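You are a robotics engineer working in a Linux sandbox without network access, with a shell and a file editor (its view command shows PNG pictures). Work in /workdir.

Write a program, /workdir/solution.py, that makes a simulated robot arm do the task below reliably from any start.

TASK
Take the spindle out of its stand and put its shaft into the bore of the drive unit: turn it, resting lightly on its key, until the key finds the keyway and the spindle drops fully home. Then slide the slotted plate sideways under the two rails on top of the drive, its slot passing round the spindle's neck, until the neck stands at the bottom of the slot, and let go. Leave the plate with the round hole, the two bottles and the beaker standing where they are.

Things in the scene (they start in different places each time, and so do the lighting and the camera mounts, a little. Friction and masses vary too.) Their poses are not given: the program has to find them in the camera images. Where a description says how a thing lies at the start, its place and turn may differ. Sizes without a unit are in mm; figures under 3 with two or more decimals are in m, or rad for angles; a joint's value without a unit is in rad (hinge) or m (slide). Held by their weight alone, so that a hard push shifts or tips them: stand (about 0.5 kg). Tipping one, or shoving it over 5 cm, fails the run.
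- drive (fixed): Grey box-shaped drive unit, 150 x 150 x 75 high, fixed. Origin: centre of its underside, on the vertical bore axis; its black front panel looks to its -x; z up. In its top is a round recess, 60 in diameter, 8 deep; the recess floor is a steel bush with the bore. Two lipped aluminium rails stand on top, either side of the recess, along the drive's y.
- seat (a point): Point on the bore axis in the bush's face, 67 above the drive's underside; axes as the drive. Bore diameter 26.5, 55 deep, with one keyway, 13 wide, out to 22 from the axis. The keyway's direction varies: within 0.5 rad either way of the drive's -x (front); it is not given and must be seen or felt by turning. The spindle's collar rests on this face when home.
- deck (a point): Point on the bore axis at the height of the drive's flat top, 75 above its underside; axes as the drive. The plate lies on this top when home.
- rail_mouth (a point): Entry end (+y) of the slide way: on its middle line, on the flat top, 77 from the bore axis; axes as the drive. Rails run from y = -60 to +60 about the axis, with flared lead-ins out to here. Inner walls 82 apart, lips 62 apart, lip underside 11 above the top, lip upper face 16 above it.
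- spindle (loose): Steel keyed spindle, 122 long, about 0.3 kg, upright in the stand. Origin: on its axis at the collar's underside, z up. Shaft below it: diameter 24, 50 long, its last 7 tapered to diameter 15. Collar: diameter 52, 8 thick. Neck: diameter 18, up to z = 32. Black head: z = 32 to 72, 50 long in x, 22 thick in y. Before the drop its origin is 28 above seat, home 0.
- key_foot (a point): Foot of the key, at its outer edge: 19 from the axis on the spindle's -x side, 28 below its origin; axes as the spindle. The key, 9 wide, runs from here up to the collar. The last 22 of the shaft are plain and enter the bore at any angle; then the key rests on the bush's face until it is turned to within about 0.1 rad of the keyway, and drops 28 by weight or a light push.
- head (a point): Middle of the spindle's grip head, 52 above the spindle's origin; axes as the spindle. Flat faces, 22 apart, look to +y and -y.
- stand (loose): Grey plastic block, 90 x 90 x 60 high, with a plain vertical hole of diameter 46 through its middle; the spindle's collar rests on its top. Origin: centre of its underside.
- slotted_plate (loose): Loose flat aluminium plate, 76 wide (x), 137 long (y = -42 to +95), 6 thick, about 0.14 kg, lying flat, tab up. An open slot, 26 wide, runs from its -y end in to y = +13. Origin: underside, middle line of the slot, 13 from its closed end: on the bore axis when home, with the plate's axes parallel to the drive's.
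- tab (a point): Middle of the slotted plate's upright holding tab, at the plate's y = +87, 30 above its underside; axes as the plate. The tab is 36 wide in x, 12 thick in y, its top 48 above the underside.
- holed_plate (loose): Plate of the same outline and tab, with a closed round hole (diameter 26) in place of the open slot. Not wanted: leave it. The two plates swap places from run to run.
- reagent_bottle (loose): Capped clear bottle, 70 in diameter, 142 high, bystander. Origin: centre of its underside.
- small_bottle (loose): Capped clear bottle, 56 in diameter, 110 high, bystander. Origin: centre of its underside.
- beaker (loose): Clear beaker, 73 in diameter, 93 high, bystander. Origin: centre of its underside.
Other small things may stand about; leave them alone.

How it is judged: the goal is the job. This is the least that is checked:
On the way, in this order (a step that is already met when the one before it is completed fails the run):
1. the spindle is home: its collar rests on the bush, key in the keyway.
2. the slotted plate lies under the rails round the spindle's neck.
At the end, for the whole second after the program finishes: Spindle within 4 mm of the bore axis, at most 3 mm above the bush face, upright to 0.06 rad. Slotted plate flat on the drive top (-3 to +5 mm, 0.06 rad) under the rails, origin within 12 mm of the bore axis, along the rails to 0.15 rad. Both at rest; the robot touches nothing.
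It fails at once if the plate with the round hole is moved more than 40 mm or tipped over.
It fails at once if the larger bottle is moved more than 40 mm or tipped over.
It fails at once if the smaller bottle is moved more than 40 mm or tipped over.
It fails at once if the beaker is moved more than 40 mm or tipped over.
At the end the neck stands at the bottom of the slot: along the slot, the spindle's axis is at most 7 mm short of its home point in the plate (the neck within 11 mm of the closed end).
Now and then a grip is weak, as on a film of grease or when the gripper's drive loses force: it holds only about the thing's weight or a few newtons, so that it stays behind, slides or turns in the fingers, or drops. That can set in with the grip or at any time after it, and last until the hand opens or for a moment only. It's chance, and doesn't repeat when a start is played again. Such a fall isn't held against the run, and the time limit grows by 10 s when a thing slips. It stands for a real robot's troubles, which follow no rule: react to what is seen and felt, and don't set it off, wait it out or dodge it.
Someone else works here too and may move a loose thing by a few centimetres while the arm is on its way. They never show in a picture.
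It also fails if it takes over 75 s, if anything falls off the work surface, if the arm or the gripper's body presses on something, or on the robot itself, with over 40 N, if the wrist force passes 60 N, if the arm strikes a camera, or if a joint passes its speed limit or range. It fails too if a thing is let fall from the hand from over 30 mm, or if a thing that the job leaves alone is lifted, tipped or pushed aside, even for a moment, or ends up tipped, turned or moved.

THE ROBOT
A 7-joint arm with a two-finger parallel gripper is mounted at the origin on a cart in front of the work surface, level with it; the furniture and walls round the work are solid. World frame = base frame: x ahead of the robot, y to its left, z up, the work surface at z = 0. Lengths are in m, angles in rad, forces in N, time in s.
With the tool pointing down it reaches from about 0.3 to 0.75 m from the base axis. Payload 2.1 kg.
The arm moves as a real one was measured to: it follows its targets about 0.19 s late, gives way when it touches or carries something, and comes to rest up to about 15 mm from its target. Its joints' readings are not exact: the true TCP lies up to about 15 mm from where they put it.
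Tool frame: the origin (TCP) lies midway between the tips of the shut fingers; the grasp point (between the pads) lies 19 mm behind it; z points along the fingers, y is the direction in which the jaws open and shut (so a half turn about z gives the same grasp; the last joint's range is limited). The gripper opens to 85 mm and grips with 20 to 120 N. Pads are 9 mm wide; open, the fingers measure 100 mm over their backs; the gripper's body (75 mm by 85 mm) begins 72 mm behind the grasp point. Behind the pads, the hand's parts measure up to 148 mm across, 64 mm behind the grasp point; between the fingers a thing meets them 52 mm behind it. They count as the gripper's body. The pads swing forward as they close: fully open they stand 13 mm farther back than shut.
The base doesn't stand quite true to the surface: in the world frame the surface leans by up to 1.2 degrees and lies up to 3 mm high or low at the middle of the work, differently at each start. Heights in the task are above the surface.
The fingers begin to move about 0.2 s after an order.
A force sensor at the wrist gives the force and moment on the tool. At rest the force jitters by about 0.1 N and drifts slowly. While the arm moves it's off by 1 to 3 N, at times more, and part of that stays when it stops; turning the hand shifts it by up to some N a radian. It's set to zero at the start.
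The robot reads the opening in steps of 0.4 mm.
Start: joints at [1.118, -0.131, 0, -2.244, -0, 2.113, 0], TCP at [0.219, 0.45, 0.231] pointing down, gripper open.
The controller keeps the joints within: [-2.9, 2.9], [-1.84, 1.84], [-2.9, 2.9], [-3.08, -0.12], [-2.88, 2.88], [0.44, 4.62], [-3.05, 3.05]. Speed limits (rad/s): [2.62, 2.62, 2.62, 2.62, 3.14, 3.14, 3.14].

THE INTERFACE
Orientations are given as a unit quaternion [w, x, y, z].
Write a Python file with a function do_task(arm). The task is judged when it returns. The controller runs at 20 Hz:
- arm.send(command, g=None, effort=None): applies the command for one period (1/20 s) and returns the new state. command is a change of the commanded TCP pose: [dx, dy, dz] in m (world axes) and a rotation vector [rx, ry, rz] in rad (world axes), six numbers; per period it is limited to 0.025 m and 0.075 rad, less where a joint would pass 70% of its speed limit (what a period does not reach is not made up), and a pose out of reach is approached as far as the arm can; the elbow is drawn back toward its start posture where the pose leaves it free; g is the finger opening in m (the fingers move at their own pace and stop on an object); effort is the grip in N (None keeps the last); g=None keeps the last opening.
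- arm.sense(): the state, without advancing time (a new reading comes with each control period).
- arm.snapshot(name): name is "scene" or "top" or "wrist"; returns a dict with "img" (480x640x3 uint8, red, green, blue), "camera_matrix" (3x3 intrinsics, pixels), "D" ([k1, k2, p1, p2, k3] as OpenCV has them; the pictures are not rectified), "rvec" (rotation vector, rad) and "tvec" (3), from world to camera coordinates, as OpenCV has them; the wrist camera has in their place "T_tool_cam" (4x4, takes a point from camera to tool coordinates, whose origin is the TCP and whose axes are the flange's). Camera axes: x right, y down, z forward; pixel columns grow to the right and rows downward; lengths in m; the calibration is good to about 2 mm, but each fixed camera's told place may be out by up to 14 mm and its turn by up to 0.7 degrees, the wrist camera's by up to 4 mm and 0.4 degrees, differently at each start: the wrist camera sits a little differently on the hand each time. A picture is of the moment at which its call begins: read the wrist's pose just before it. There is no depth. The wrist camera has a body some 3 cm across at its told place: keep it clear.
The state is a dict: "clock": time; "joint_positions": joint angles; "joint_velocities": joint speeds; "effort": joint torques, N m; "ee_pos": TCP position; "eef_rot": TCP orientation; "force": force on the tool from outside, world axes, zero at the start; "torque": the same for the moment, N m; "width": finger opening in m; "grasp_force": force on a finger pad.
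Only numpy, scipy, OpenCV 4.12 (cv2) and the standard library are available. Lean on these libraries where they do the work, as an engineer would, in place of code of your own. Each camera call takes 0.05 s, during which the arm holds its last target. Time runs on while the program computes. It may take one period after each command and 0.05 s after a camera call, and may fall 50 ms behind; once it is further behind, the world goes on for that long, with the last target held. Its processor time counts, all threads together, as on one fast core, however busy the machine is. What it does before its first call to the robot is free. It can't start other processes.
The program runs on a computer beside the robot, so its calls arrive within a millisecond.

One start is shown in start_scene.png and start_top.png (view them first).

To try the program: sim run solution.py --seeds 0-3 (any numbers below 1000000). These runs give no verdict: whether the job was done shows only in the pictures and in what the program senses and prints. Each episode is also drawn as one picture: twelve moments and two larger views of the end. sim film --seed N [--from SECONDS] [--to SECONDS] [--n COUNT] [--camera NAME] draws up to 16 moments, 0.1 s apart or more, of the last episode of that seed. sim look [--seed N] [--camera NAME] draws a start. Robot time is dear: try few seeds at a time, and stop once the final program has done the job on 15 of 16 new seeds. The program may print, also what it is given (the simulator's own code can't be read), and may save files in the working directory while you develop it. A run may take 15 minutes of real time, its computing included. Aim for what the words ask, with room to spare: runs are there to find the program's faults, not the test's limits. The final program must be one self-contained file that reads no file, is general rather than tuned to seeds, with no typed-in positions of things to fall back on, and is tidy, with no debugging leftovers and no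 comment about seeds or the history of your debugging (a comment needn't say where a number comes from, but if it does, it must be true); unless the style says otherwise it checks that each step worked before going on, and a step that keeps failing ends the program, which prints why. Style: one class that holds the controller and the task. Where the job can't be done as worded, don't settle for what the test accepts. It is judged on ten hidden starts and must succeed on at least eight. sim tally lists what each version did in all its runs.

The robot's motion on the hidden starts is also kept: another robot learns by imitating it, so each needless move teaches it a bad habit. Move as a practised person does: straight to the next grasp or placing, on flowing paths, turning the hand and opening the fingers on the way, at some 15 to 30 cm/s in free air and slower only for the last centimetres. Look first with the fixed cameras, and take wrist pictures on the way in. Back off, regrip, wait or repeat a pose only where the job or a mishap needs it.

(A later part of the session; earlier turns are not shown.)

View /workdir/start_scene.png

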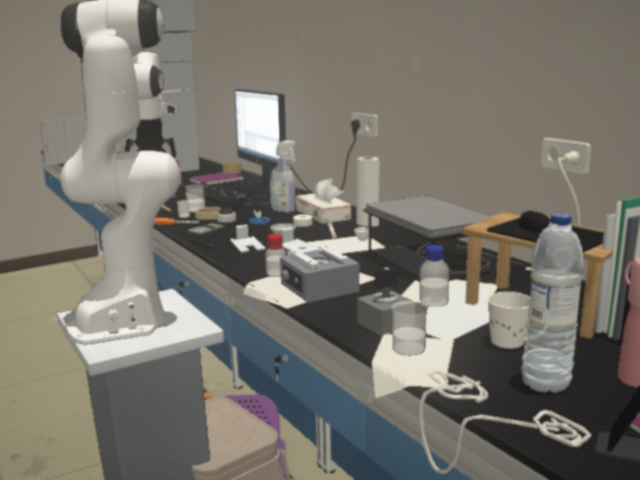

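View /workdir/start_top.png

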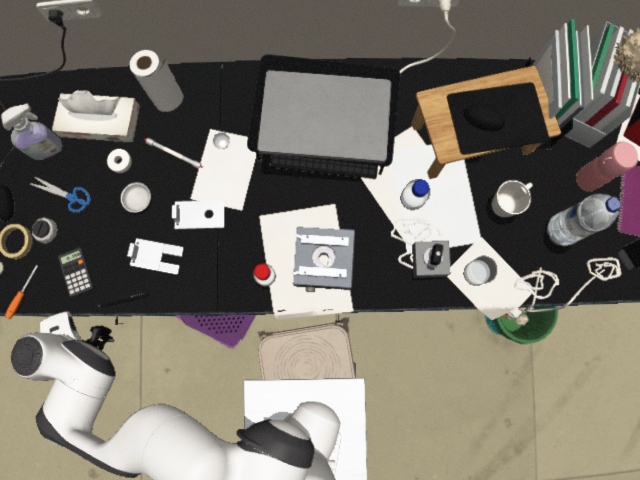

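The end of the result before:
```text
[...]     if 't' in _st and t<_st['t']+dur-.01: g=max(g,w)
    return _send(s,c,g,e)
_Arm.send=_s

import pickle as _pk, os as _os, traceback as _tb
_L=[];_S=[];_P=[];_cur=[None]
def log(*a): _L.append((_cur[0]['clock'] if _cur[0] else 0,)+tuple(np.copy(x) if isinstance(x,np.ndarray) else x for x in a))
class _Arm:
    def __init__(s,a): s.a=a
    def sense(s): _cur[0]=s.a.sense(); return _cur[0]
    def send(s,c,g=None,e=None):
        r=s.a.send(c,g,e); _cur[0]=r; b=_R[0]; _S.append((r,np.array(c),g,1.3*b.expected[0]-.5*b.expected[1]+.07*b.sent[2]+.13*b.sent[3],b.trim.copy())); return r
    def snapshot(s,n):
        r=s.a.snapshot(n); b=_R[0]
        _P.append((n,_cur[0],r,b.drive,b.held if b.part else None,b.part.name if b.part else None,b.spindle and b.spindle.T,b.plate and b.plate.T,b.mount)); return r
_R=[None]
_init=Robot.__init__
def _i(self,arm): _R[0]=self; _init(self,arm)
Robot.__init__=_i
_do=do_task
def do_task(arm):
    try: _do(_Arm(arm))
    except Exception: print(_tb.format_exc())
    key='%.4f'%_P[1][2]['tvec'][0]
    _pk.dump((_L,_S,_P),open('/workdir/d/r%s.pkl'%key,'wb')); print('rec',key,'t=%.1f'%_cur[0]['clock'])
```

```bash
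cd /workdir && cat -n main.py | sed -n '899,1200p'; sim tally
```

```text
   899	    def insert(self):
   900	        """Lower the shaft into the bore, turning the key to the keyway as it was seen, until the collar is seated.
   901	        If the key comes to rest on the bush, turn it under a light load: a little either way, then over the keyway's
   902	        whole range, then on round to the other side."""
   903	        self.careful = True
   904	        aside = np.zeros(2)  # what has been yielded to contacts
   905	        angle = yaw_of(inv(self.drive) @ tool_pose(self.goal) @ self.held)
   906	        heights, sweep, key_level, stuck = [], None, None, 0.0
   907	        while stuck < 1.0 and len(heights) < 450:
   908	            force = self.felt(self.drive)[0]
   909	            place = self.held_in(self.drive)
   910	            height = place[2, 3] - SEAT
   911	            heights.append(height)
   912	            resting = self.slipped or len(heights) > 4 and force[2] > 2.2 and np.ptp(heights[-3:]) < 0.0012
   913	            if resting and height < 0.004:
   914	                self.halt((2,))
   915	                return
   916	            if key_level is None and resting and abs(height - KEY_HEIGHT) < 0.006:
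   917	                key_level, side = height, -np.copysign(1, self.goal[5] - heading(self.tool))
   918	                sweep = [self.keyway_angle() + 0.18, self.keyway_angle() - 0.18, *np.multiply(side, (0.6, -0.6, 3.7))]
   919	            elif sweep and height < key_level - 0.003:
   920	                sweep, angle = [], yaw_of(place)
   921	                self.halt((5,))
   922	            if sweep:
   923	                angle += np.clip(sweep[0] - angle, -0.45 * PERIOD, 0.45 * PERIOD)
   924	                if abs(sweep[0] - angle) < 1e-6:
   925	                    if len(sweep) == 1:
   926	                        raise Failure("the key does not find the keyway")
   927	                    sweep.pop(0)
   928	            elif sweep is None and height > KEY_HEIGHT - 0.003:
   929	                angle += np.clip(0.4 * (self.keyway_angle() - angle), -PERIOD, PERIOD)
   930	            stuck = stuck + PERIOD if resting and not sweep else 0.0
   931	
   932	            speed, load = (0.05 if height > 0.015 else 0.03), 8.0
   933	            if sweep:
   934	                speed, load = 0.015, 3.0
   935	            elif height > SHAFT_LENGTH:
   936	                speed *= np.interp(norm(apply(place, self.part.tip)[:2] - aside), (0.003, 0.006), (1, 0.1))
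   937	            elif KEY_HEIGHT < height < KEY_HEIGHT + 0.015 and abs(self.keyway_angle() - yaw_of(place)) > 0.1:
   938	                speed = 0.02
   939	            aside += self.give(force[:2])
   940	            self.steer(self.drive @ turned(angle, (*aside, SEAT + height)) @ inv(self.held), (0, 1, 3, 4, 5))
   941	            self.goal = self.goal - vertical(PERIOD * speed * np.clip(1.5 * (1 - force[2] / load), -1, 1))
   942	            self.advance()
   943	            log("ins", self.held_in(self.drive), *self.felt(self.drive), bool(sweep))
   944	            self.slipped = False
   945	            if self.due(0.5 if self.keyway_votes.any() else 0.2):
   946	                self.look()
   947	        self.halt()
   948	        self.add(vertical(SHAFT_LENGTH + 0.012 - height), 1.2)
   949	        self.run()
   950	        raise Setback("the shaft does not go into the bore")
   951	
   952	    # ------------------------------------------------------------ the plate
   953	
   954	    def choose_way(self):
   955	        """The plate's turn at home: 0 to go in by the flared mouth, or pi from the far end if a bottle bars that."""
   956	        lane = lattice(np.array([[(-0.038, 0.075, DECK), (0.038, RUN_IN + 0.095, DECK)]]), 0.005)
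   957	        for turn in (0.0, np.pi):
   958	            if clearance(apply(self.drive @ turned(turn), lane), self.bottle_obstacles()) > 0.004:
   959	                return turn
   960	        raise Failure("bottles stand before both ends of the rails")
   961	
   962	    def choose_hand_turn(self, home):
   963	        """Which way round to take the tab. Unturned, the camera sees more of the rails; the wrist's range may forbid it."""
   964	        def cost(turn):
   965	            stations = [T @ turned(turn, PLATE_TAB) for T in (self.plate.T, home @ pose((0, RUN_IN, 0)), home)]
   966	            wrist = np.array([wrap(yaw_of(T) - heading(T)) for T in stations])
   967	            yaws = np.r_[self.goal[5], wrist + [heading(T) for T in stations]]
   968	            strain = np.maximum(np.abs(wrist) - (WRIST_RANGE - 0.1), 0)
   969	            return np.abs(np.diff(yaws)) @ (0.5, 1, 10) + strain @ (15, 60, 60) + turn
   970	
   971	        return min((0.0, np.pi), key=cost)
   972	
   973	    def choose_tab_grip(self, turn):
   974	        """The deepest, most open grip on the tab that leaves the hand some room."""
   975	        options = []
   976	        for height, opening, aside in ((0.016, 0.036, 0), (0.023, 0.032, 0), (0.030, 0.028, 0),
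   977	                                       (0.030, 0.026, 0.008), (0.030, 0.026, -0.008)):
   978	            grip = turned(turn, PLATE_TAB + (aside, 0, height)) @ DOWN
   979	            hand = apply(self.plate.T @ grip, lattice(np.r_[hand_boxes(opening), PALM], 0.015))
   980	            options.append((clearance(hand, self.obstacles()), grip, opening))
   981	            if options[-1][0] > 0.008:
   982	                break
   983	        return best(options)[1:]
   984	
   985	    def fit_plate(self):
   986	        plate, way = self.plate, self.choose_way()
   987	
   988	        def home():
   989	            return self.drive @ turned(way, (0, 0, DECK))
   990	
   991	        def under_rails(T):
   992	            x, y, z = (inv(home()) @ T)[:3, 3]
   993	            return abs(x) < 0.008 and y < 0.1 and abs(z) < 0.007
   994	
   995	        if self.part is None:
   996	            turn = self.choose_hand_turn(home())
   997	            log("grip", turn, way)
   998	            self.pick(plate, lambda: self.choose_tab_grip(turn))
   999	        if not under_rails(self.tool @ self.held):
  1000	            self.carry(lambda: home() @ self.glide(RUN_IN, RUN_IN), 0.012)
  1001	        self.slide(home)
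  1002	        self.let_go()
  1003	        self.add(vertical(0.06))
  1004	        self.run(early=0.1)
  1005	        view = self.wrist_view()
  1006	        self.see_drive(view)
  1007	        seen = self.see_part(view, plate)
  1008	        log("final", inv(home()) @ plate.T, seen)
  1009	        if not (seen and under_rails(plate.T) and (inv(home()) @ plate.T)[1, 3] < 0.003):
  1010	            raise Setback("the plate is not home")
  1011	        self.run()
  1012	
  1013	    @staticmethod
  1014	    def glide(y, reached):
  1015	        """The plate's pose at distance y from home, at the height for the distance it has reached: slightly nose down,
  1016	        its tip sinks over the deck's edge to just above the deck before it meets the lips, and then it levels out."""
  1017	        tip_height = np.interp(reached, (0.105, 0.119, RUN_IN), (0.001, 0.005, 0.010))
  1018	        pitch = np.interp(reached, (0.0, 0.09), (0.002, 0.01))
  1019	        return pose(PLATE_TIP + (0, y, tip_height), (pitch, 0, 0)) @ pose(-PLATE_TIP)
  1020	
  1021	    def slide(self, home):
  1022	        """Push the plate along the rails until the bottom of its slot meets the neck. If it catches on the way, keep
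  1023	        a light pressure on it and ease it off whatever it has met."""
  1024	        self.careful = True
  1025	        aside = np.zeros(3)  # what has been yielded to contacts
  1026	        lead = min(RUN_IN, self.held_in(home())[1, 3])
  1027	        track, caught = [], 0.0
  1028	        while caught < 4.0 and len(track) < 400:
  1029	            force, moment = self.felt(home())
  1030	            x, y = apply(self.held_in(home()), PLATE_TIP)[0], self.held_in(home())[1, 3]
  1031	            track.append(y)
  1032	            stopped = len(track) > 8 and np.ptp(track[-3:]) < 0.001 and force[1] > 2.2
  1033	            if stopped and y < 0:
  1034	                self.halt((0, 1))
  1035	                return
  1036	            caught = caught + PERIOD if stopped else 0.0
  1037	            if stopped and y > 0.112:  # on the edge of the deck
  1038	                aside[2] += 0.0003
  1039	            elif stopped and y > 0.09:  # on a lip, or on the wall whose side the moment tells
  1040	                corner = (moment[2] - (PLATE_TAB - PLATE_TIP)[1] * force[0]) / force[1]
  1041	                aside -= (0.0002 * np.clip(corner / 0.03, -1, 1), 0, 0.0001)
  1042	            aside += self.give(force) * (1, 0, 1)
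  1043	
  1044	            speed = np.interp(y, (0.012, 0.04, 0.09, 0.1), (0.04, 0.11, 0.11, 0.05))
  1045	            if 0.102 < y < 0.125:
  1046	                speed = np.interp(abs(x - aside[0]), (0.0015, 0.0035), (speed, 0.02))
  1047	            lead -= PERIOD * speed * np.clip((4.5 + 3 * caught - force[1]) / 2, -0.5, 1)
  1048	            self.steer(home() @ pose(aside) @ self.glide(lead, max(lead, y - 0.008)) @ inv(self.held))
  1049	            self.advance()
  1050	            log("slide", self.held_in(home()) @ pose(PLATE_TIP), force, moment, aside * 1e3, caught)
  1051	            if self.due(0.4 if y > 0.11 else 0.7):
  1052	                self.look()
  1053	        self.halt()
  1054	        self.add(np.r_[(RUN_IN - y) * home()[:3, 1], 0, 0, 0], 0.6 + (RUN_IN - y) / 0.08)
  1055	        self.run()
  1056	        raise Setback("the plate jams on its way in")
  1057	
  1058	    # ------------------------------------------------------------ the job
  1059	
  1060	    def attempt(self, job, part):
  1061	        """Do a job, taking it up again from wherever a setback has left the thing."""
  1062	        for tries_left in reversed(range(TRIES + 1)):
  1063	            try:
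  1064	                return job()
  1065	            except Setback as reason:
  1066	                if not tries_left:
  1067	                    raise Failure(f"{reason}, after {TRIES + 1} tries") from None
  1068	                print(f"Trying again: {reason}.")
  1069	            self.careful = False
  1070	            if self.part is None:
  1071	                self.opening = part.thickness + 0.028
  1072	                while self.state["width"] < part.thickness + 0.012 and not self.due(3.0):
  1073	                    self.step()
  1074	                self.zero_force()
  1075	                self.find_again(part)
  1076	
  1077	    def work(self):
  1078	        self.calibrate()
  1079	        self.survey()
  1080	        self.attempt(self.fit_spindle, self.spindle)
  1081	        self.attempt(self.fit_plate, self.plate)
  1082	
  1083	
  1084	def do_task(arm):
  1085	    try:
  1086	        Robot(arm).work()
  1087	        print("Done: the spindle is home and the plate is round its neck.")
  1088	    except (Failure, Setback) as reason:
  1089	        print(f"Stopped: {reason}.")
version 1, cap.py: 30 runs, on seeds 0-29; peak wrist force 0 N, highest fall 0 mm, largest shift of a thing to be left alone 0 mm
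version 2, survey.py: 1 runs, on seeds 8; peak wrist force 1 N, highest fall 0 mm, largest shift of a thing to be left alone 0 mm
version 3, dev.py: 1 runs, on seeds 0; peak wrist force 13 N, highest fall 41 mm, largest shift of a thing to be left alone 6 mm
version 4, dev.py: 1 runs, on seeds 0; peak wrist force 9 N, highest fall 0 mm, largest shift of a thing to be left alone 0 mm
version 5, dev.py: 4 runs, on seeds 1-4; peak wrist force 14 N, highest fall 29 mm, largest shift of a thing to be left alone 0 mm
version 6, dev.py: 4 runs, on seeds 2,4-6; peak wrist force 12 N, highest fall 1 mm, largest shift of a thing to be left alone 0 mm
version 7, dev.py: 4 runs, on seeds 4-5,7-8; peak wrist force 10 N, highest fall 0 mm, largest shift of a thing to be left alone 0 mm
version 8, dev.py: 6 runs, on seeds 4,9-13; peak wrist force 8 N, highest fall 1 mm, largest shift of a thing to be left alone 0 mm
version 9, dev.py: 6 runs, on seeds 10-11,16-18,24; peak wrist force 8 N, highest fall 1 mm, largest shift of a thing to be left alone 0 mm
version 10, devi.py: 6 runs, on seeds 10-11,13,16-18; peak wrist force 24 N, highest fall 104 mm, largest shift of a thing to be left alone 3 mm
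The program as it stands hasn't run.
```

```bash
cd /workdir && cat show.py ed.py; python3 show.py -0.0127 2.5 7.5 | cut -c1-200 | head -40; python3 - <<'E'
import pickle,numpy as np
L,S,P=pickle.load(open('d/r-0.0127.pkl','rb'))
for s in S:
    r=s[0]
    if 3.0<r['clock']<8.5: print('%.2f'%r['clock'],np.round(np.array(r['ee_pos'])*1e3),np.round(r['force'],1),'%.1f %.1f'%(r['width']*1e3,r['grasp_force']))
E
```

```text
import sys,pickle,numpy as np,glob,os
np.set_printoptions(precision=2,suppress=True,linewidth=200)
def load(k):
    return pickle.load(open(max(glob.glob('d/r*.pkl'),key=os.path.getmtime) if k=='last' else f'd/r{k}.pkl','rb'))
def f(x):
    if isinstance(x,np.ndarray) and x.shape==(4,4): return '(%.1f %.1f %.1f | %.3f %.3f %.3f)'%(*x[:3,3]*1e3,x[0,2],x[1,2],np.arctan2(x[1,0],x[0,0]))
    return '%.3f'%x if isinstance(x,float) else str(x)
if __name__=='__main__':
    L,S,P=load(sys.argv[1]); a,b=(float(sys.argv[2]),float(sys.argv[3])) if len(sys.argv)>3 else (0,999)
    if len(sys.argv)>4:
        from scipy.spatial.transform import Rotation as Ro
        for s,c,g,pl,tr in S[::int(sys.argv[4])]:
            if a<=s['clock']<=b: print('%.2f'%s['clock'],(s['ee_pos']*1e3).round(1),'e',((s['ee_pos']-pl[:3])*1e3).round(1),'tr',(tr*1e3).round(0),'F',s['force'].round(1),'M',s['torque'],'w %.1f gf %.0f q7 %.2f'%(s['width']*1e3,s['grasp_force'],s['joint_positions'][6]))
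    else:
        for l in L:
            if a<=l[0]<=b: print('%.2f'%l[0],*map(f,l[1:]))
s=open('main.py').read()
def rep(a,b,new):
    global s
    i=s.index(a);j=s.index(b,i);s=s[:i]+new+s[j:]
def sub(a,b):
    global s
    assert s.count(a)==1,(s.count(a),a);s=s.replace(a,b)
def save(): open('main.py','w').write(s)
3.27 spindle (504.7 -225.3 61.5 | 0.002 0.002 0.189) 0.975
3.62 spindle (502.7 -224.8 61.6 | 0.006 0.003 0.182) 0.967
3.97 spindle (501.4 -224.0 62.9 | 0.009 0.006 0.223) 0.878
4.97 griperr (3.3 -0.4 3.8 | 0.002 -0.008 0.002)
4.97 held (0.9 0.8 0.9 | 0.002 -0.000 0.002) 0.833 68.370 20.299
5.42 held (0.0 -0.0 -0.1 | 0.001 -0.000 -0.002) 0.857 68.372 20.299
5.42 drive (510.0 43.4 7.1 | -0.003 0.001 -0.146) 0.000 0.000
5.82 held (0.8 0.1 -5.6 | -0.006 0.000 0.007) 0.928 72.417 20.299
5.82 drive (510.0 43.4 7.1 | -0.003 0.001 -0.146) 0.000 0.026
6.07 held (0.0 -0.0 0.0 | -0.003 0.000 0.002) 0.843 119.822 19.150
6.07 drive (504.6 36.4 6.4 | -0.003 0.000 -0.147) 0.913 0.247
3.02 [419. -19. 200.] [-0.8  0.6 -0.1] 79.3 0.0
3.07 [425. -34. 198.] [ 0.6 -0.2 -1.4] 72.0 0.0
3.12 [431. -49. 197.] [-3.   0.8  1.9] 64.3 0.0
3.17 [436. -63. 195.] [-1.1  0.9  0.1] 57.1 0.0
3.22 [442. -78. 194.] [1.2 0.2 2.6] 50.6 0.0
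3.27 [447. -92. 193.] [-0.7  0.7  1.2] 50.2 0.0
3.37 [ 458. -120.  190.] [ 0.1  0.1 -1.6] 50.2 0.0
3.42 [ 462. -132.  188.] [-1.3 -1.5 -2.3] 50.2 0.0
3.47 [ 466. -144.  186.] [0.7 1.8 0.4] 50.2 0.0
3.52 [ 471. -154.  184.] [-1.   3.  -0.7] 50.2 0.0
3.57 [ 475. -164.  181.] [0.5 1.1 0. ] 50.2 0.0
3.62 [ 480. -175.  179.] [0.5 1.4 0.1] 50.2 0.0
3.72 [ 488. -197.  171.] [-0.5  0.8 -0.7] 50.2 0.0
3.77 [ 491. -206.  166.] [0.1 1.4 0.9] 50.2 0.0
3.82 [ 493. -213.  162.] [-0.3  0.1  1.4] 50.2 0.0
3.87 [ 495. -218.  157.] [-0.1 -0.2 -0.6] 50.2 0.0
3.92 [ 497. -221.  151.] [-0.1 -0.6  0.7] 50.2 0.0
3.97 [ 499. -223.  145.] [ 0.5 -0.2  0.6] 50.2 0.0
4.07 [ 501. -224.  133.] [-0.  -0.4 -0.9] 50.2 0.0
4.12 [ 502. -224.  127.] [ 0.9  0.2 -0.7] 50.2 0.0
4.17 [ 502. -224.  121.] [ 1.3  1.3 -1. ] 50.2 0.0
4.22 [ 503. -225.  117.] [ 0.1  1.4 -1. ] 50.2 0.0
4.27 [ 504. -225.  112.] [ 0.3 -0.1 -0.4] 50.2 0.0
4.32 [ 505. -226.  108.] [0.5 1.2 0.3] 50.2 0.0
4.37 [ 505. -226.  104.] [-0.1  0.4 -0.2] 50.2 0.0
4.42 [ 505. -226.  101.] [ 0.7 -0.5  0.6] 50.2 0.0
4.47 [ 505. -227.   98.] [ 0.3 -0.3  0.1] 50.2 0.0
4.52 [ 504. -227.   96.] [ 0.7  0.2 -0.3] 50.2 0.0
4.57 [ 504. -226.   94.] [0.5 0.4 0.6] 50.2 0.0
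4.62 [ 503. -226.   93.] [ 0.2  0.4 -0.3] 50.2 0.0
4.67 [ 504. -226.   93.] [ 0.3  0.4 -0.4] 50.2 0.0
4.72 [ 504. -225.   92.] [-0.  0.  0.] 44.0 0.0
4.77 [ 504. -225.   92.] [ 0.3  0.4 -0.1] 36.8 0.0
4.82 [ 505. -224.   92.] [0.4 0.2 0.1] 29.1 0.0
4.87 [ 505. -224.   92.] [-1.1  1.   4. ] 21.8 11.1
4.92 [ 505. -223.   92.] [ 0.6  0.3 -2.1] 20.3 68.4
4.97 [ 505. -223.   92.] [ 0.4  0.4 -2.3] 20.3 68.4
5.07 [ 504. -222.   92.] [ 0.4  0.4 -1.6] 20.3 68.5
5.12 [ 504. -222.   92.] [ 0.8  0.4 -1.9] 20.3 68.5
5.17 [ 503. -223.   92.] [ 1.2  0.9 -1.8] 20.3 68.4
5.22 [ 502. -223.   92.] [ 0.5  0.6 -3. ] 20.3 68.4
5.27 [ 502. -223.   92.] [ 0.9  1.5 -3.6] 20.3 68.3
5.32 [ 502. -224.   93.] [ 1.1  0.7 -3. ] 20.3 68.4
5.37 [ 503. -224.   95.] [ 0.7 -0.3 -3.8] 20.3 68.4
5.42 [ 504. -225.   99.] [ 0.4  0.3 -4.6] 20.3 68.4
5.52 [ 504. -226.  110.] [ 0.6  0.5 -2.9] 20.3 68.4
5.57 [ 504. -225.  117.] [ 0.7  0.7 -3.2] 20.3 68.5
5.62 [ 503. -224.  125.] [-0.3  1.3 -3.4] 20.3 68.5
5.67 [ 502. -223.  134.] [-0.3  0.2 -3.7] 21.4 22.6
5.72 [ 502. -221.  144.] [ 0.8 -0.5 -4.3] 20.3 72.6
5.77 [ 501. -219.  155.] [ 1.2 -0.3 -4.8] 20.3 72.4
5.82 [ 501. -215.  167.] [-0.7  1.  -2.7] 20.3 72.4
5.92 [ 503. -204.  187.] [ 0.3  0.6 -0.5] 19.1 119.6
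5.97 [ 504. -198.  195.] [ 1.   1.9 -0.1] 19.1 119.8
6.02 [ 505. -193.  201.] [ 0.3  2.7 -1. ] 19.1 119.8
6.07 [ 505. -189.  205.] [ 1.3  1.7 -1.5] 19.1 119.8
6.17 [ 504. -186.  208.] [ 0.8  1.8 -1.9] 19.1 119.8
6.22 [ 503. -185.  208.] [ 0.7  0.8 -1.5] 19.1 119.9
6.27 [ 503. -186.  208.] [ 0.9  1.1 -2.6] 19.1 119.9
6.32 [ 502. -186.  208.] [ 0.4  0.8 -3. ] 19.1 119.9
6.37 [ 502. -187.  208.] [ 0.7  0.5 -2.5] 19.1 119.9
6.42 [ 501. -187.  208.] [ 0.8  0.8 -1.8] 19.1 119.9
6.47 [ 501. -188.  207.] [ 0.8  0.7 -2. ] 19.1 119.9
6.52 [ 500. -189.  205.] [ 1.2  0.8 -2.2] 19.1 120.0
6.57 [ 498. -190.  201.] [ 1.7  1.2 -2. ] 19.1 120.0
6.62 [ 498. -192.  195.] [ 0.2  1.5 -1.6] 19.1 120.0
6.67 [ 498. -195.  188.] [ 0.4  0.8 -2.5] 19.1 120.0
6.72 [ 499. -199.  179.] [-0.7 -1.  -2.1] 19.1 120.0
6.77 [ 500. -203.  167.] [ 0.5  0.2 -3.4] 19.1 120.0
6.82 [ 500. -208.  155.] [ 2.3  0.9 -2. ] 19.1 120.0
6.87 [ 500. -212.  143.] [ 0.1  0.1 -4. ] 19.1 120.0
6.92 [ 500. -216.  131.] [-0.5  0.1 -4.4] 19.1 120.0
6.97 [ 502. -219.  122.] [-5.3  8.4 40.8] 19.1 125.9
7.02 [ 505. -220.  121.] [ 3.3 -1.  -0.5] 19.1 120.3
7.07 [ 505. -221.  118.] [ 0.9 -0.8 -1.9] 19.1 120.3
7.12 [ 505. -222.  113.] [-0.   0.5 -2.6] 19.1 120.2
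7.17 [ 503. -223.  108.] [ 0.1  1.5 -2.5] 19.1 120.1
7.22 [ 502. -223.  103.] [ 0.5  1.2 -3. ] 19.1 120.1
7.27 [ 502. -224.   99.] [ 0.8  0.6 -3. ] 19.1 120.1
7.32 [ 502. -225.   96.] [-0.9  3.8 10.7] 19.1 123.0
7.37 [ 503. -225.   96.] [ 0.7  0.4 -1.6] 19.1 120.2
7.42 [ 504. -225.   96.] [ 0.4  0.5 -2.5] 19.1 120.1
7.47 [ 504. -225.   96.] [ 0.4  0.5 -2.6] 19.1 120.1
7.52 [ 504. -225.   96.] [ 0.6  0.6 -2.4] 19.1 120.1
7.57 [ 504. -225.   96.] [0.1 0.6 0.2] 25.3 0.0
7.62 [ 505. -226.   97.] [0.2 0.2 0.3] 32.6 0.0
7.67 [ 505. -226.   97.] [0.4 0.6 0.4] 40.2 0.0
7.77 [ 506. -226.   99.] [0.9 0.5 0.2] 46.0 0.0
7.82 [ 506. -226.   99.] [0.8 0.9 0.2] 49.8 0.0
7.87 [ 506. -226.   99.] [0.3 1.1 0.2] 50.2 0.0
7.97 [ 506. -225.   99.] [ 0.5  0.4 -0.1] 50.2 0.0
8.02 [ 507. -225.   99.] [ 0.6  0.4 -0. ] 50.2 0.0
8.07 [ 507. -224.   99.] [ 0.4  0.4 -0. ] 50.2 0.0
8.12 [ 507. -224.   99.] [0.2 0.4 0.1] 50.2 0.0
8.17 [ 506. -224.   99.] [ 1.   0.6 -0.1] 50.2 0.0
8.22 [ 506. -223.   98.] [ 0.4  0.5 -0. ] 50.2 0.0
8.32 [ 505. -223.   97.] [0.8 0.9 0.2] 50.2 0.0
8.37 [ 504. -222.   97.] [ 0.3  0.9 -0.3] 50.2 0.0
8.42 [ 504. -222.   96.] [0.8 0.9 0. ] 50.2 0.0
8.47 [ 503. -223.   96.] [ 0.8  0.7 -0.3] 50.2 0.0
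```

```bash
cd /workdir && for f in $(ls -t d/r*.pkl | head -16); do k=${f#d/r}; k=${k%.pkl}; echo == $k; python3 show.py $k | grep -E "griperr|held" | grep -A3 griperr | grep -v '^--'; done
```

```text
== -0.0127
4.97 griperr (3.3 -0.4 3.8 | 0.002 -0.008 0.002)
4.97 held (0.9 0.8 0.9 | 0.002 -0.000 0.002) 0.833 68.370 20.299
5.42 held (0.0 -0.0 -0.1 | 0.001 -0.000 -0.002) 0.857 68.372 20.299
5.82 held (0.8 0.1 -5.6 | -0.006 0.000 0.007) 0.928 72.417 20.299
9.42 griperr (-0.3 -0.2 -0.4 | 0.002 -0.002 -0.008)
9.42 held (-0.1 0.9 0.3 | -0.001 0.000 0.003) 0.841 69.838 20.299
9.97 held (0.0 0.0 -0.1 | 0.000 0.000 -0.001) 0.867 68.542 20.299
10.37 held (-0.0 -0.0 0.0 | -0.000 -0.001 -0.001) 0.916 68.507 20.299
20.67 griperr (2.7 0.5 0.5 | 0.007 0.008 -0.005)
20.67 held (-0.9 0.6 0.4 | 0.000 -0.001 -0.006) 0.753 70.133 9.575
21.17 held (-0.1 -0.0 0.0 | -0.001 -0.001 -0.000) 0.737 70.166 9.575
21.57 held (-0.1 0.0 0.0 | -0.000 -0.001 -0.000) 0.726 70.117 9.575
== -0.0423
5.35 griperr (2.1 1.9 1.9 | 0.003 -0.003 -0.015)
5.35 held (1.9 0.5 2.3 | 0.005 0.003 -0.012) 0.833 69.061 20.299
5.80 held (-2.6 0.0 -1.0 | -0.000 -0.000 0.017) 0.652 0.265 23.363
6.20 held (-12.5 -7.5 -15.7 | -0.045 -0.008 0.058) 0.353 0.000 23.363
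9.55 griperr (2.3 0.9 1.7 | 0.002 -0.003 -0.001)
9.55 held (1.5 0.5 0.5 | 0.004 0.002 0.034) 0.867 68.909 20.299
10.05 held (-0.0 -0.1 -0.2 | 0.003 0.002 -0.000) 0.857 69.018 20.299
10.45 held (-0.1 -0.1 0.2 | 0.001 0.002 0.002) 0.893 69.076 20.299
17.35 griperr (-0.1 -3.1 0.9 | 0.002 -0.000 0.001)
17.35 held (-0.4 0.5 -0.1 | -0.010 -0.001 0.005) 0.702 70.148 9.575
17.85 held (0.1 -0.0 -0.2 | -0.008 -0.001 -0.002) 0.725 70.039 9.575
18.25 held (0.1 0.0 -0.2 | -0.005 -0.001 -0.000) 0.790 70.037 9.575
== -0.0137
5.08 griperr (2.5 -1.5 3.6 | -0.001 -0.005 -0.004)
5.08 held (-1.3 0.7 4.6 | -0.006 0.004 -0.004) 0.878 68.391 20.299
5.53 held (0.1 -0.2 0.0 | -0.003 0.001 -0.008) 0.927 68.448 20.299
5.93 held (0.1 -0.2 0.2 | -0.004 0.001 -0.006) 0.940 68.362 20.299
13.38 griperr (2.9 2.7 1.0 | -0.002 0.008 -0.003)
13.38 held (-0.0 0.6 -1.7 | -0.010 -0.001 -0.005) 0.728 69.972 9.575
13.88 held (-3.5 -0.1 -8.3 | 0.005 0.005 0.007) 0.778 0.000 13.405
14.13 held (5.8 5.0 -39.2 | 0.009 -0.007 0.018) 0.793 0.000 13.405
16.88 griperr (0.5 0.0 0.6 | -0.000 -0.001 0.000)
16.88 held (0.7 0.4 0.7 | -0.005 -0.002 0.003) 0.792 69.795 9.575
17.38 held (0.3 -0.1 -0.3 | -0.000 -0.000 0.000) 0.693 69.699 9.575
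17.78 held (0.6 -0.1 -0.5 | 0.003 -0.000 0.002) 0.777 69.895 9.575
== -0.0396
5.06 griperr (1.5 0.9 3.2 | -0.003 -0.001 -0.003)
5.06 held (-1.3 0.2 5.2 | 0.008 0.002 0.025) 0.651 68.431 20.299
5.56 held (1.9 0.1 -2.6 | -0.005 0.002 -0.000) 0.802 117.411 19.533
5.96 held (1.8 0.0 -2.4 | -0.005 0.001 -0.001) 0.794 117.388 19.533
13.61 griperr (0.5 2.4 0.7 | -0.001 0.003 -0.005)
13.61 held (1.6 -0.0 -0.7 | -0.008 0.003 -0.004) 0.825 68.834 9.575
14.11 held (0.1 0.0 -0.3 | -0.004 0.001 -0.001) 0.790 68.664 9.575
14.51 held (0.2 0.0 -0.6 | -0.003 0.001 -0.000) 0.832 68.574 9.575
20.39 griperr (0.8 1.7 -3.1 | 0.002 0.002 -0.006)
20.39 held (1.0 0.3 0.3 | -0.004 0.001 -0.003) 0.795 72.020 9.192
20.99 held (0.1 0.0 -0.1 | -0.002 0.000 0.001) 0.831 70.635 9.192
21.39 held (0.3 -0.1 -0.3 | -0.001 0.001 0.002) 0.898 70.688 9.192
== -0.0439
5.12 griperr (2.1 1.4 3.8 | 0.000 -0.003 0.001)
5.12 held (1.6 0.5 0.0 | 0.004 0.001 0.005) 0.835 69.045 20.299
5.62 held (0.1 0.0 -0.2 | 0.001 0.001 -0.001) 0.893 68.470 20.299
6.02 held (-0.0 -0.0 -0.1 | 0.002 0.000 -0.000) 0.893 68.566 20.299
== -0.0177
5.30 griperr (2.8 -1.3 3.1 | 0.001 -0.006 0.006)
5.30 held (0.4 0.4 0.7 | 0.003 0.002 0.029) 0.890 68.378 20.299
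5.80 held (0.0 -0.1 -0.2 | 0.001 0.002 -0.001) 0.892 68.395 20.299
6.20 held (-0.1 -0.2 0.1 | 0.002 0.002 0.000) 0.867 68.370 20.299
== -0.0131
5.33 griperr (3.2 -0.8 2.6 | 0.004 -0.010 -0.006)
5.33 held (1.0 -0.0 -0.0 | 0.001 0.002 0.031) 0.754 68.542 20.299
5.83 held (-0.0 -0.1 -0.0 | 0.001 0.001 0.003) 0.757 68.661 20.299
6.22 held (-0.1 -0.1 0.5 | 0.000 0.003 0.006) 0.746 68.727 20.299
13.53 griperr (0.5 0.4 1.1 | 0.001 0.002 -0.003)
13.53 held (-0.7 -0.2 0.5 | 0.002 0.001 -0.003) 0.888 71.029 8.426
14.03 held (-0.0 0.0 -0.2 | 0.002 0.000 0.001) 0.916 70.915 8.426
14.43 held (-0.1 -0.0 -0.3 | 0.001 0.001 0.000) 0.904 70.968 8.426
== -0.0488
4.71 griperr (3.5 -0.5 2.8 | 0.006 -0.008 0.001)
4.71 held (1.4 0.5 -0.5 | 0.006 0.002 -0.003) 0.868 69.011 20.299
5.21 held (0.1 -0.0 -0.6 | 0.003 0.002 -0.003) 0.882 68.474 20.299
5.61 held (0.1 -0.0 -0.5 | 0.004 0.002 -0.001) 0.894 68.522 20.299
12.96 griperr (3.8 -0.1 -0.3 | 0.008 0.006 -0.007)
12.96 held (-0.7 0.2 0.7 | -0.003 0.001 -0.006) 0.881 70.011 9.575
13.41 held (-0.0 -0.0 -0.1 | -0.001 0.001 -0.000) 0.888 70.166 9.575
13.81 held (0.0 0.0 0.0 | -0.001 0.000 -0.001) 0.881 70.002 9.575
== -0.0233
5.28 griperr (3.2 -1.3 3.5 | 0.004 -0.011 -0.003)
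5.28 held (1.2 0.6 0.6 | 0.006 0.002 0.003) 0.833 68.859 20.299
5.78 held (-0.1 -0.1 -0.1 | 0.003 0.001 0.002) 0.881 68.473 20.299
6.17 held (-0.2 -0.1 0.0 | 0.003 0.001 0.002) 0.857 68.507 20.299
14.38 griperr (2.8 2.4 -0.3 | -0.001 0.009 0.000)
14.38 held (0.7 0.4 -0.3 | -0.002 -0.000 -0.002) 0.813 69.949 9.575
14.88 held (0.0 0.0 -0.1 | -0.002 -0.000 -0.000) 0.825 69.984 9.575
15.28 held (0.1 -0.0 -0.2 | -0.003 -0.000 0.001) 0.777 70.056 9.575
== -0.0266
6.19 griperr (2.8 -1.7 2.1 | 0.002 -0.011 -0.003)
6.19 held (0.5 0.0 0.5 | 0.003 0.005 0.013) 0.813 68.814 20.299
6.69 held (0.0 -0.1 -0.3 | 0.002 0.003 -0.001) 0.881 68.986 20.299
7.09 held (-0.1 -0.2 -0.0 | 0.003 0.004 0.001) 0.881 68.981 20.299
16.29 griperr (-3.6 0.8 -0.2 | -0.007 -0.006 -0.007)
16.29 held (0.4 0.1 1.4 | -0.000 0.002 -0.005) 0.842 69.933 9.575
16.84 held (-0.0 0.0 -0.2 | -0.001 0.001 -0.001) 0.835 69.755 9.575
17.24 held (-0.1 0.1 -0.2 | -0.000 0.001 -0.000) 0.835 69.769 9.575
== -0.0394
5.81 griperr (0.2 1.1 2.8 | -0.001 -0.002 -0.012)
5.81 held (1.0 0.5 0.6 | 0.005 0.002 -0.011) 0.889 68.474 20.299
6.31 held (-0.1 -0.0 -0.2 | 0.003 0.001 -0.003) 0.893 68.650 20.299
6.71 held (-0.0 -0.0 -0.3 | 0.003 0.001 -0.001) 0.869 68.664 20.299
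14.36 griperr (2.4 1.4 -0.9 | -0.001 0.007 -0.004)
14.36 held (0.1 0.5 -0.5 | 0.003 -0.001 -0.005) 0.873 70.151 9.575
14.91 held (-0.0 0.0 -0.1 | 0.001 -0.000 -0.000) 0.904 69.862 9.575
15.31 held (-0.1 0.0 0.1 | 0.001 -0.001 0.000) 0.880 69.950 9.575
== -0.0302
5.28 griperr (-0.6 1.2 2.0 | -0.002 0.001 0.000)
5.28 held (-0.3 0.4 4.2 | 0.008 0.001 0.020) 0.724 68.428 20.299
5.78 held (1.8 0.3 -2.5 | -0.003 0.001 -0.014) 0.904 68.437 20.299
6.17 held (1.8 0.3 -2.5 | -0.003 0.001 -0.013) 0.915 68.420 20.299
15.62 griperr (-1.5 1.3 -0.3 | -0.003 0.001 -0.008)
15.62 held (-0.2 0.3 0.4 | -0.000 0.001 -0.005) 0.870 69.919 9.575
16.18 held (1.1 0.2 -3.9 | -0.003 0.000 0.004) 0.869 75.516 9.192
16.57 held (1.0 0.2 -3.9 | -0.003 -0.000 0.003) 0.843 75.549 9.192
== -0.0572
5.61 griperr (1.6 -0.7 2.4 | 0.003 -0.009 0.003)
5.61 held (1.0 0.5 0.7 | -0.001 0.001 -0.006) 0.822 68.273 20.299
6.11 held (0.0 -0.0 0.0 | -0.000 0.000 -0.000) 0.845 68.313 20.299
6.51 held (-0.1 -0.1 0.1 | 0.000 0.000 -0.000) 0.845 68.303 20.299
14.41 griperr (1.4 1.0 1.7 | -0.001 0.004 -0.008)
14.41 held (0.6 0.4 0.5 | -0.003 0.000 -0.004) 0.825 70.178 9.575
14.91 held (-0.0 0.0 -0.0 | -0.001 0.000 -0.001) 0.849 70.159 9.575
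15.31 held (0.1 0.0 0.0 | -0.003 -0.000 0.001) 0.825 70.064 9.575
== -0.0198
5.62 griperr (1.4 -0.4 3.3 | 0.006 -0.008 -0.001)
5.62 held (0.8 0.6 1.6 | 0.000 0.001 0.006) 0.854 69.371 20.299
6.12 held (0.1 -0.0 -0.4 | 0.001 0.001 -0.000) 0.893 68.652 20.299
6.52 held (-0.1 -0.1 0.2 | 0.000 0.001 0.002) 0.881 68.650 20.299
16.42 griperr (-2.7 0.2 0.5 | -0.004 -0.004 -0.005)
16.42 held (-0.2 0.4 0.7 | 0.002 0.002 0.001) 0.843 70.095 9.575
16.97 held (-0.1 0.1 -0.2 | 0.001 0.001 -0.002) 0.916 69.848 9.575
17.37 held (-0.1 0.1 -0.2 | 0.003 0.000 -0.003) 0.952 69.928 9.575
== -0.0654
5.57 griperr (-0.5 0.8 3.4 | 0.000 -0.003 -0.011)
5.57 held (0.8 0.7 1.0 | 0.004 0.001 -0.007) 0.898 68.936 20.299
6.07 held (-0.1 0.0 -0.1 | 0.003 0.000 -0.001) 0.901 68.427 20.299
6.47 held (-0.2 -0.0 0.1 | 0.002 0.000 0.000) 0.901 68.387 20.299
13.82 griperr (-0.2 -1.2 1.7 | 0.001 -0.001 0.004)
13.82 held (-0.6 0.0 0.2 | -0.000 0.002 0.005) 0.844 70.119 9.575
14.32 held (0.0 -0.1 -0.1 | -0.000 0.001 -0.000) 0.843 70.123 9.575
14.72 held (-0.0 0.0 0.1 | -0.001 0.001 0.001) 0.843 70.046 9.575
== -0.0228
5.73 griperr (0.2 1.3 3.0 | -0.001 -0.001 0.000)
5.73 held (0.6 -1.0 0.4 | 0.001 0.000 -0.005) 0.225 89 69.191
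6.08 held (0.5 -1.1 0.6 | 0.001 0.000 -0.005) 0.258 89 68.628
6.43 held (0.1 -1.0 1.1 | 0.000 0.000 -0.019) 0.258 89 68.570
15.13 griperr (-1.5 -1.6 1.6 | 0.000 -0.002 0.006)
15.13 held (-0.8 -3.4 0.1 | 0.002 0.001 0.005) 0.753 166 70.167
15.48 held (-0.8 -3.4 0.1 | 0.003 0.001 0.006) 0.741 170 70.062
15.83 held (-0.8 -3.5 0.1 | 0.002 0.001 0.006) 0.729 170 69.979
```

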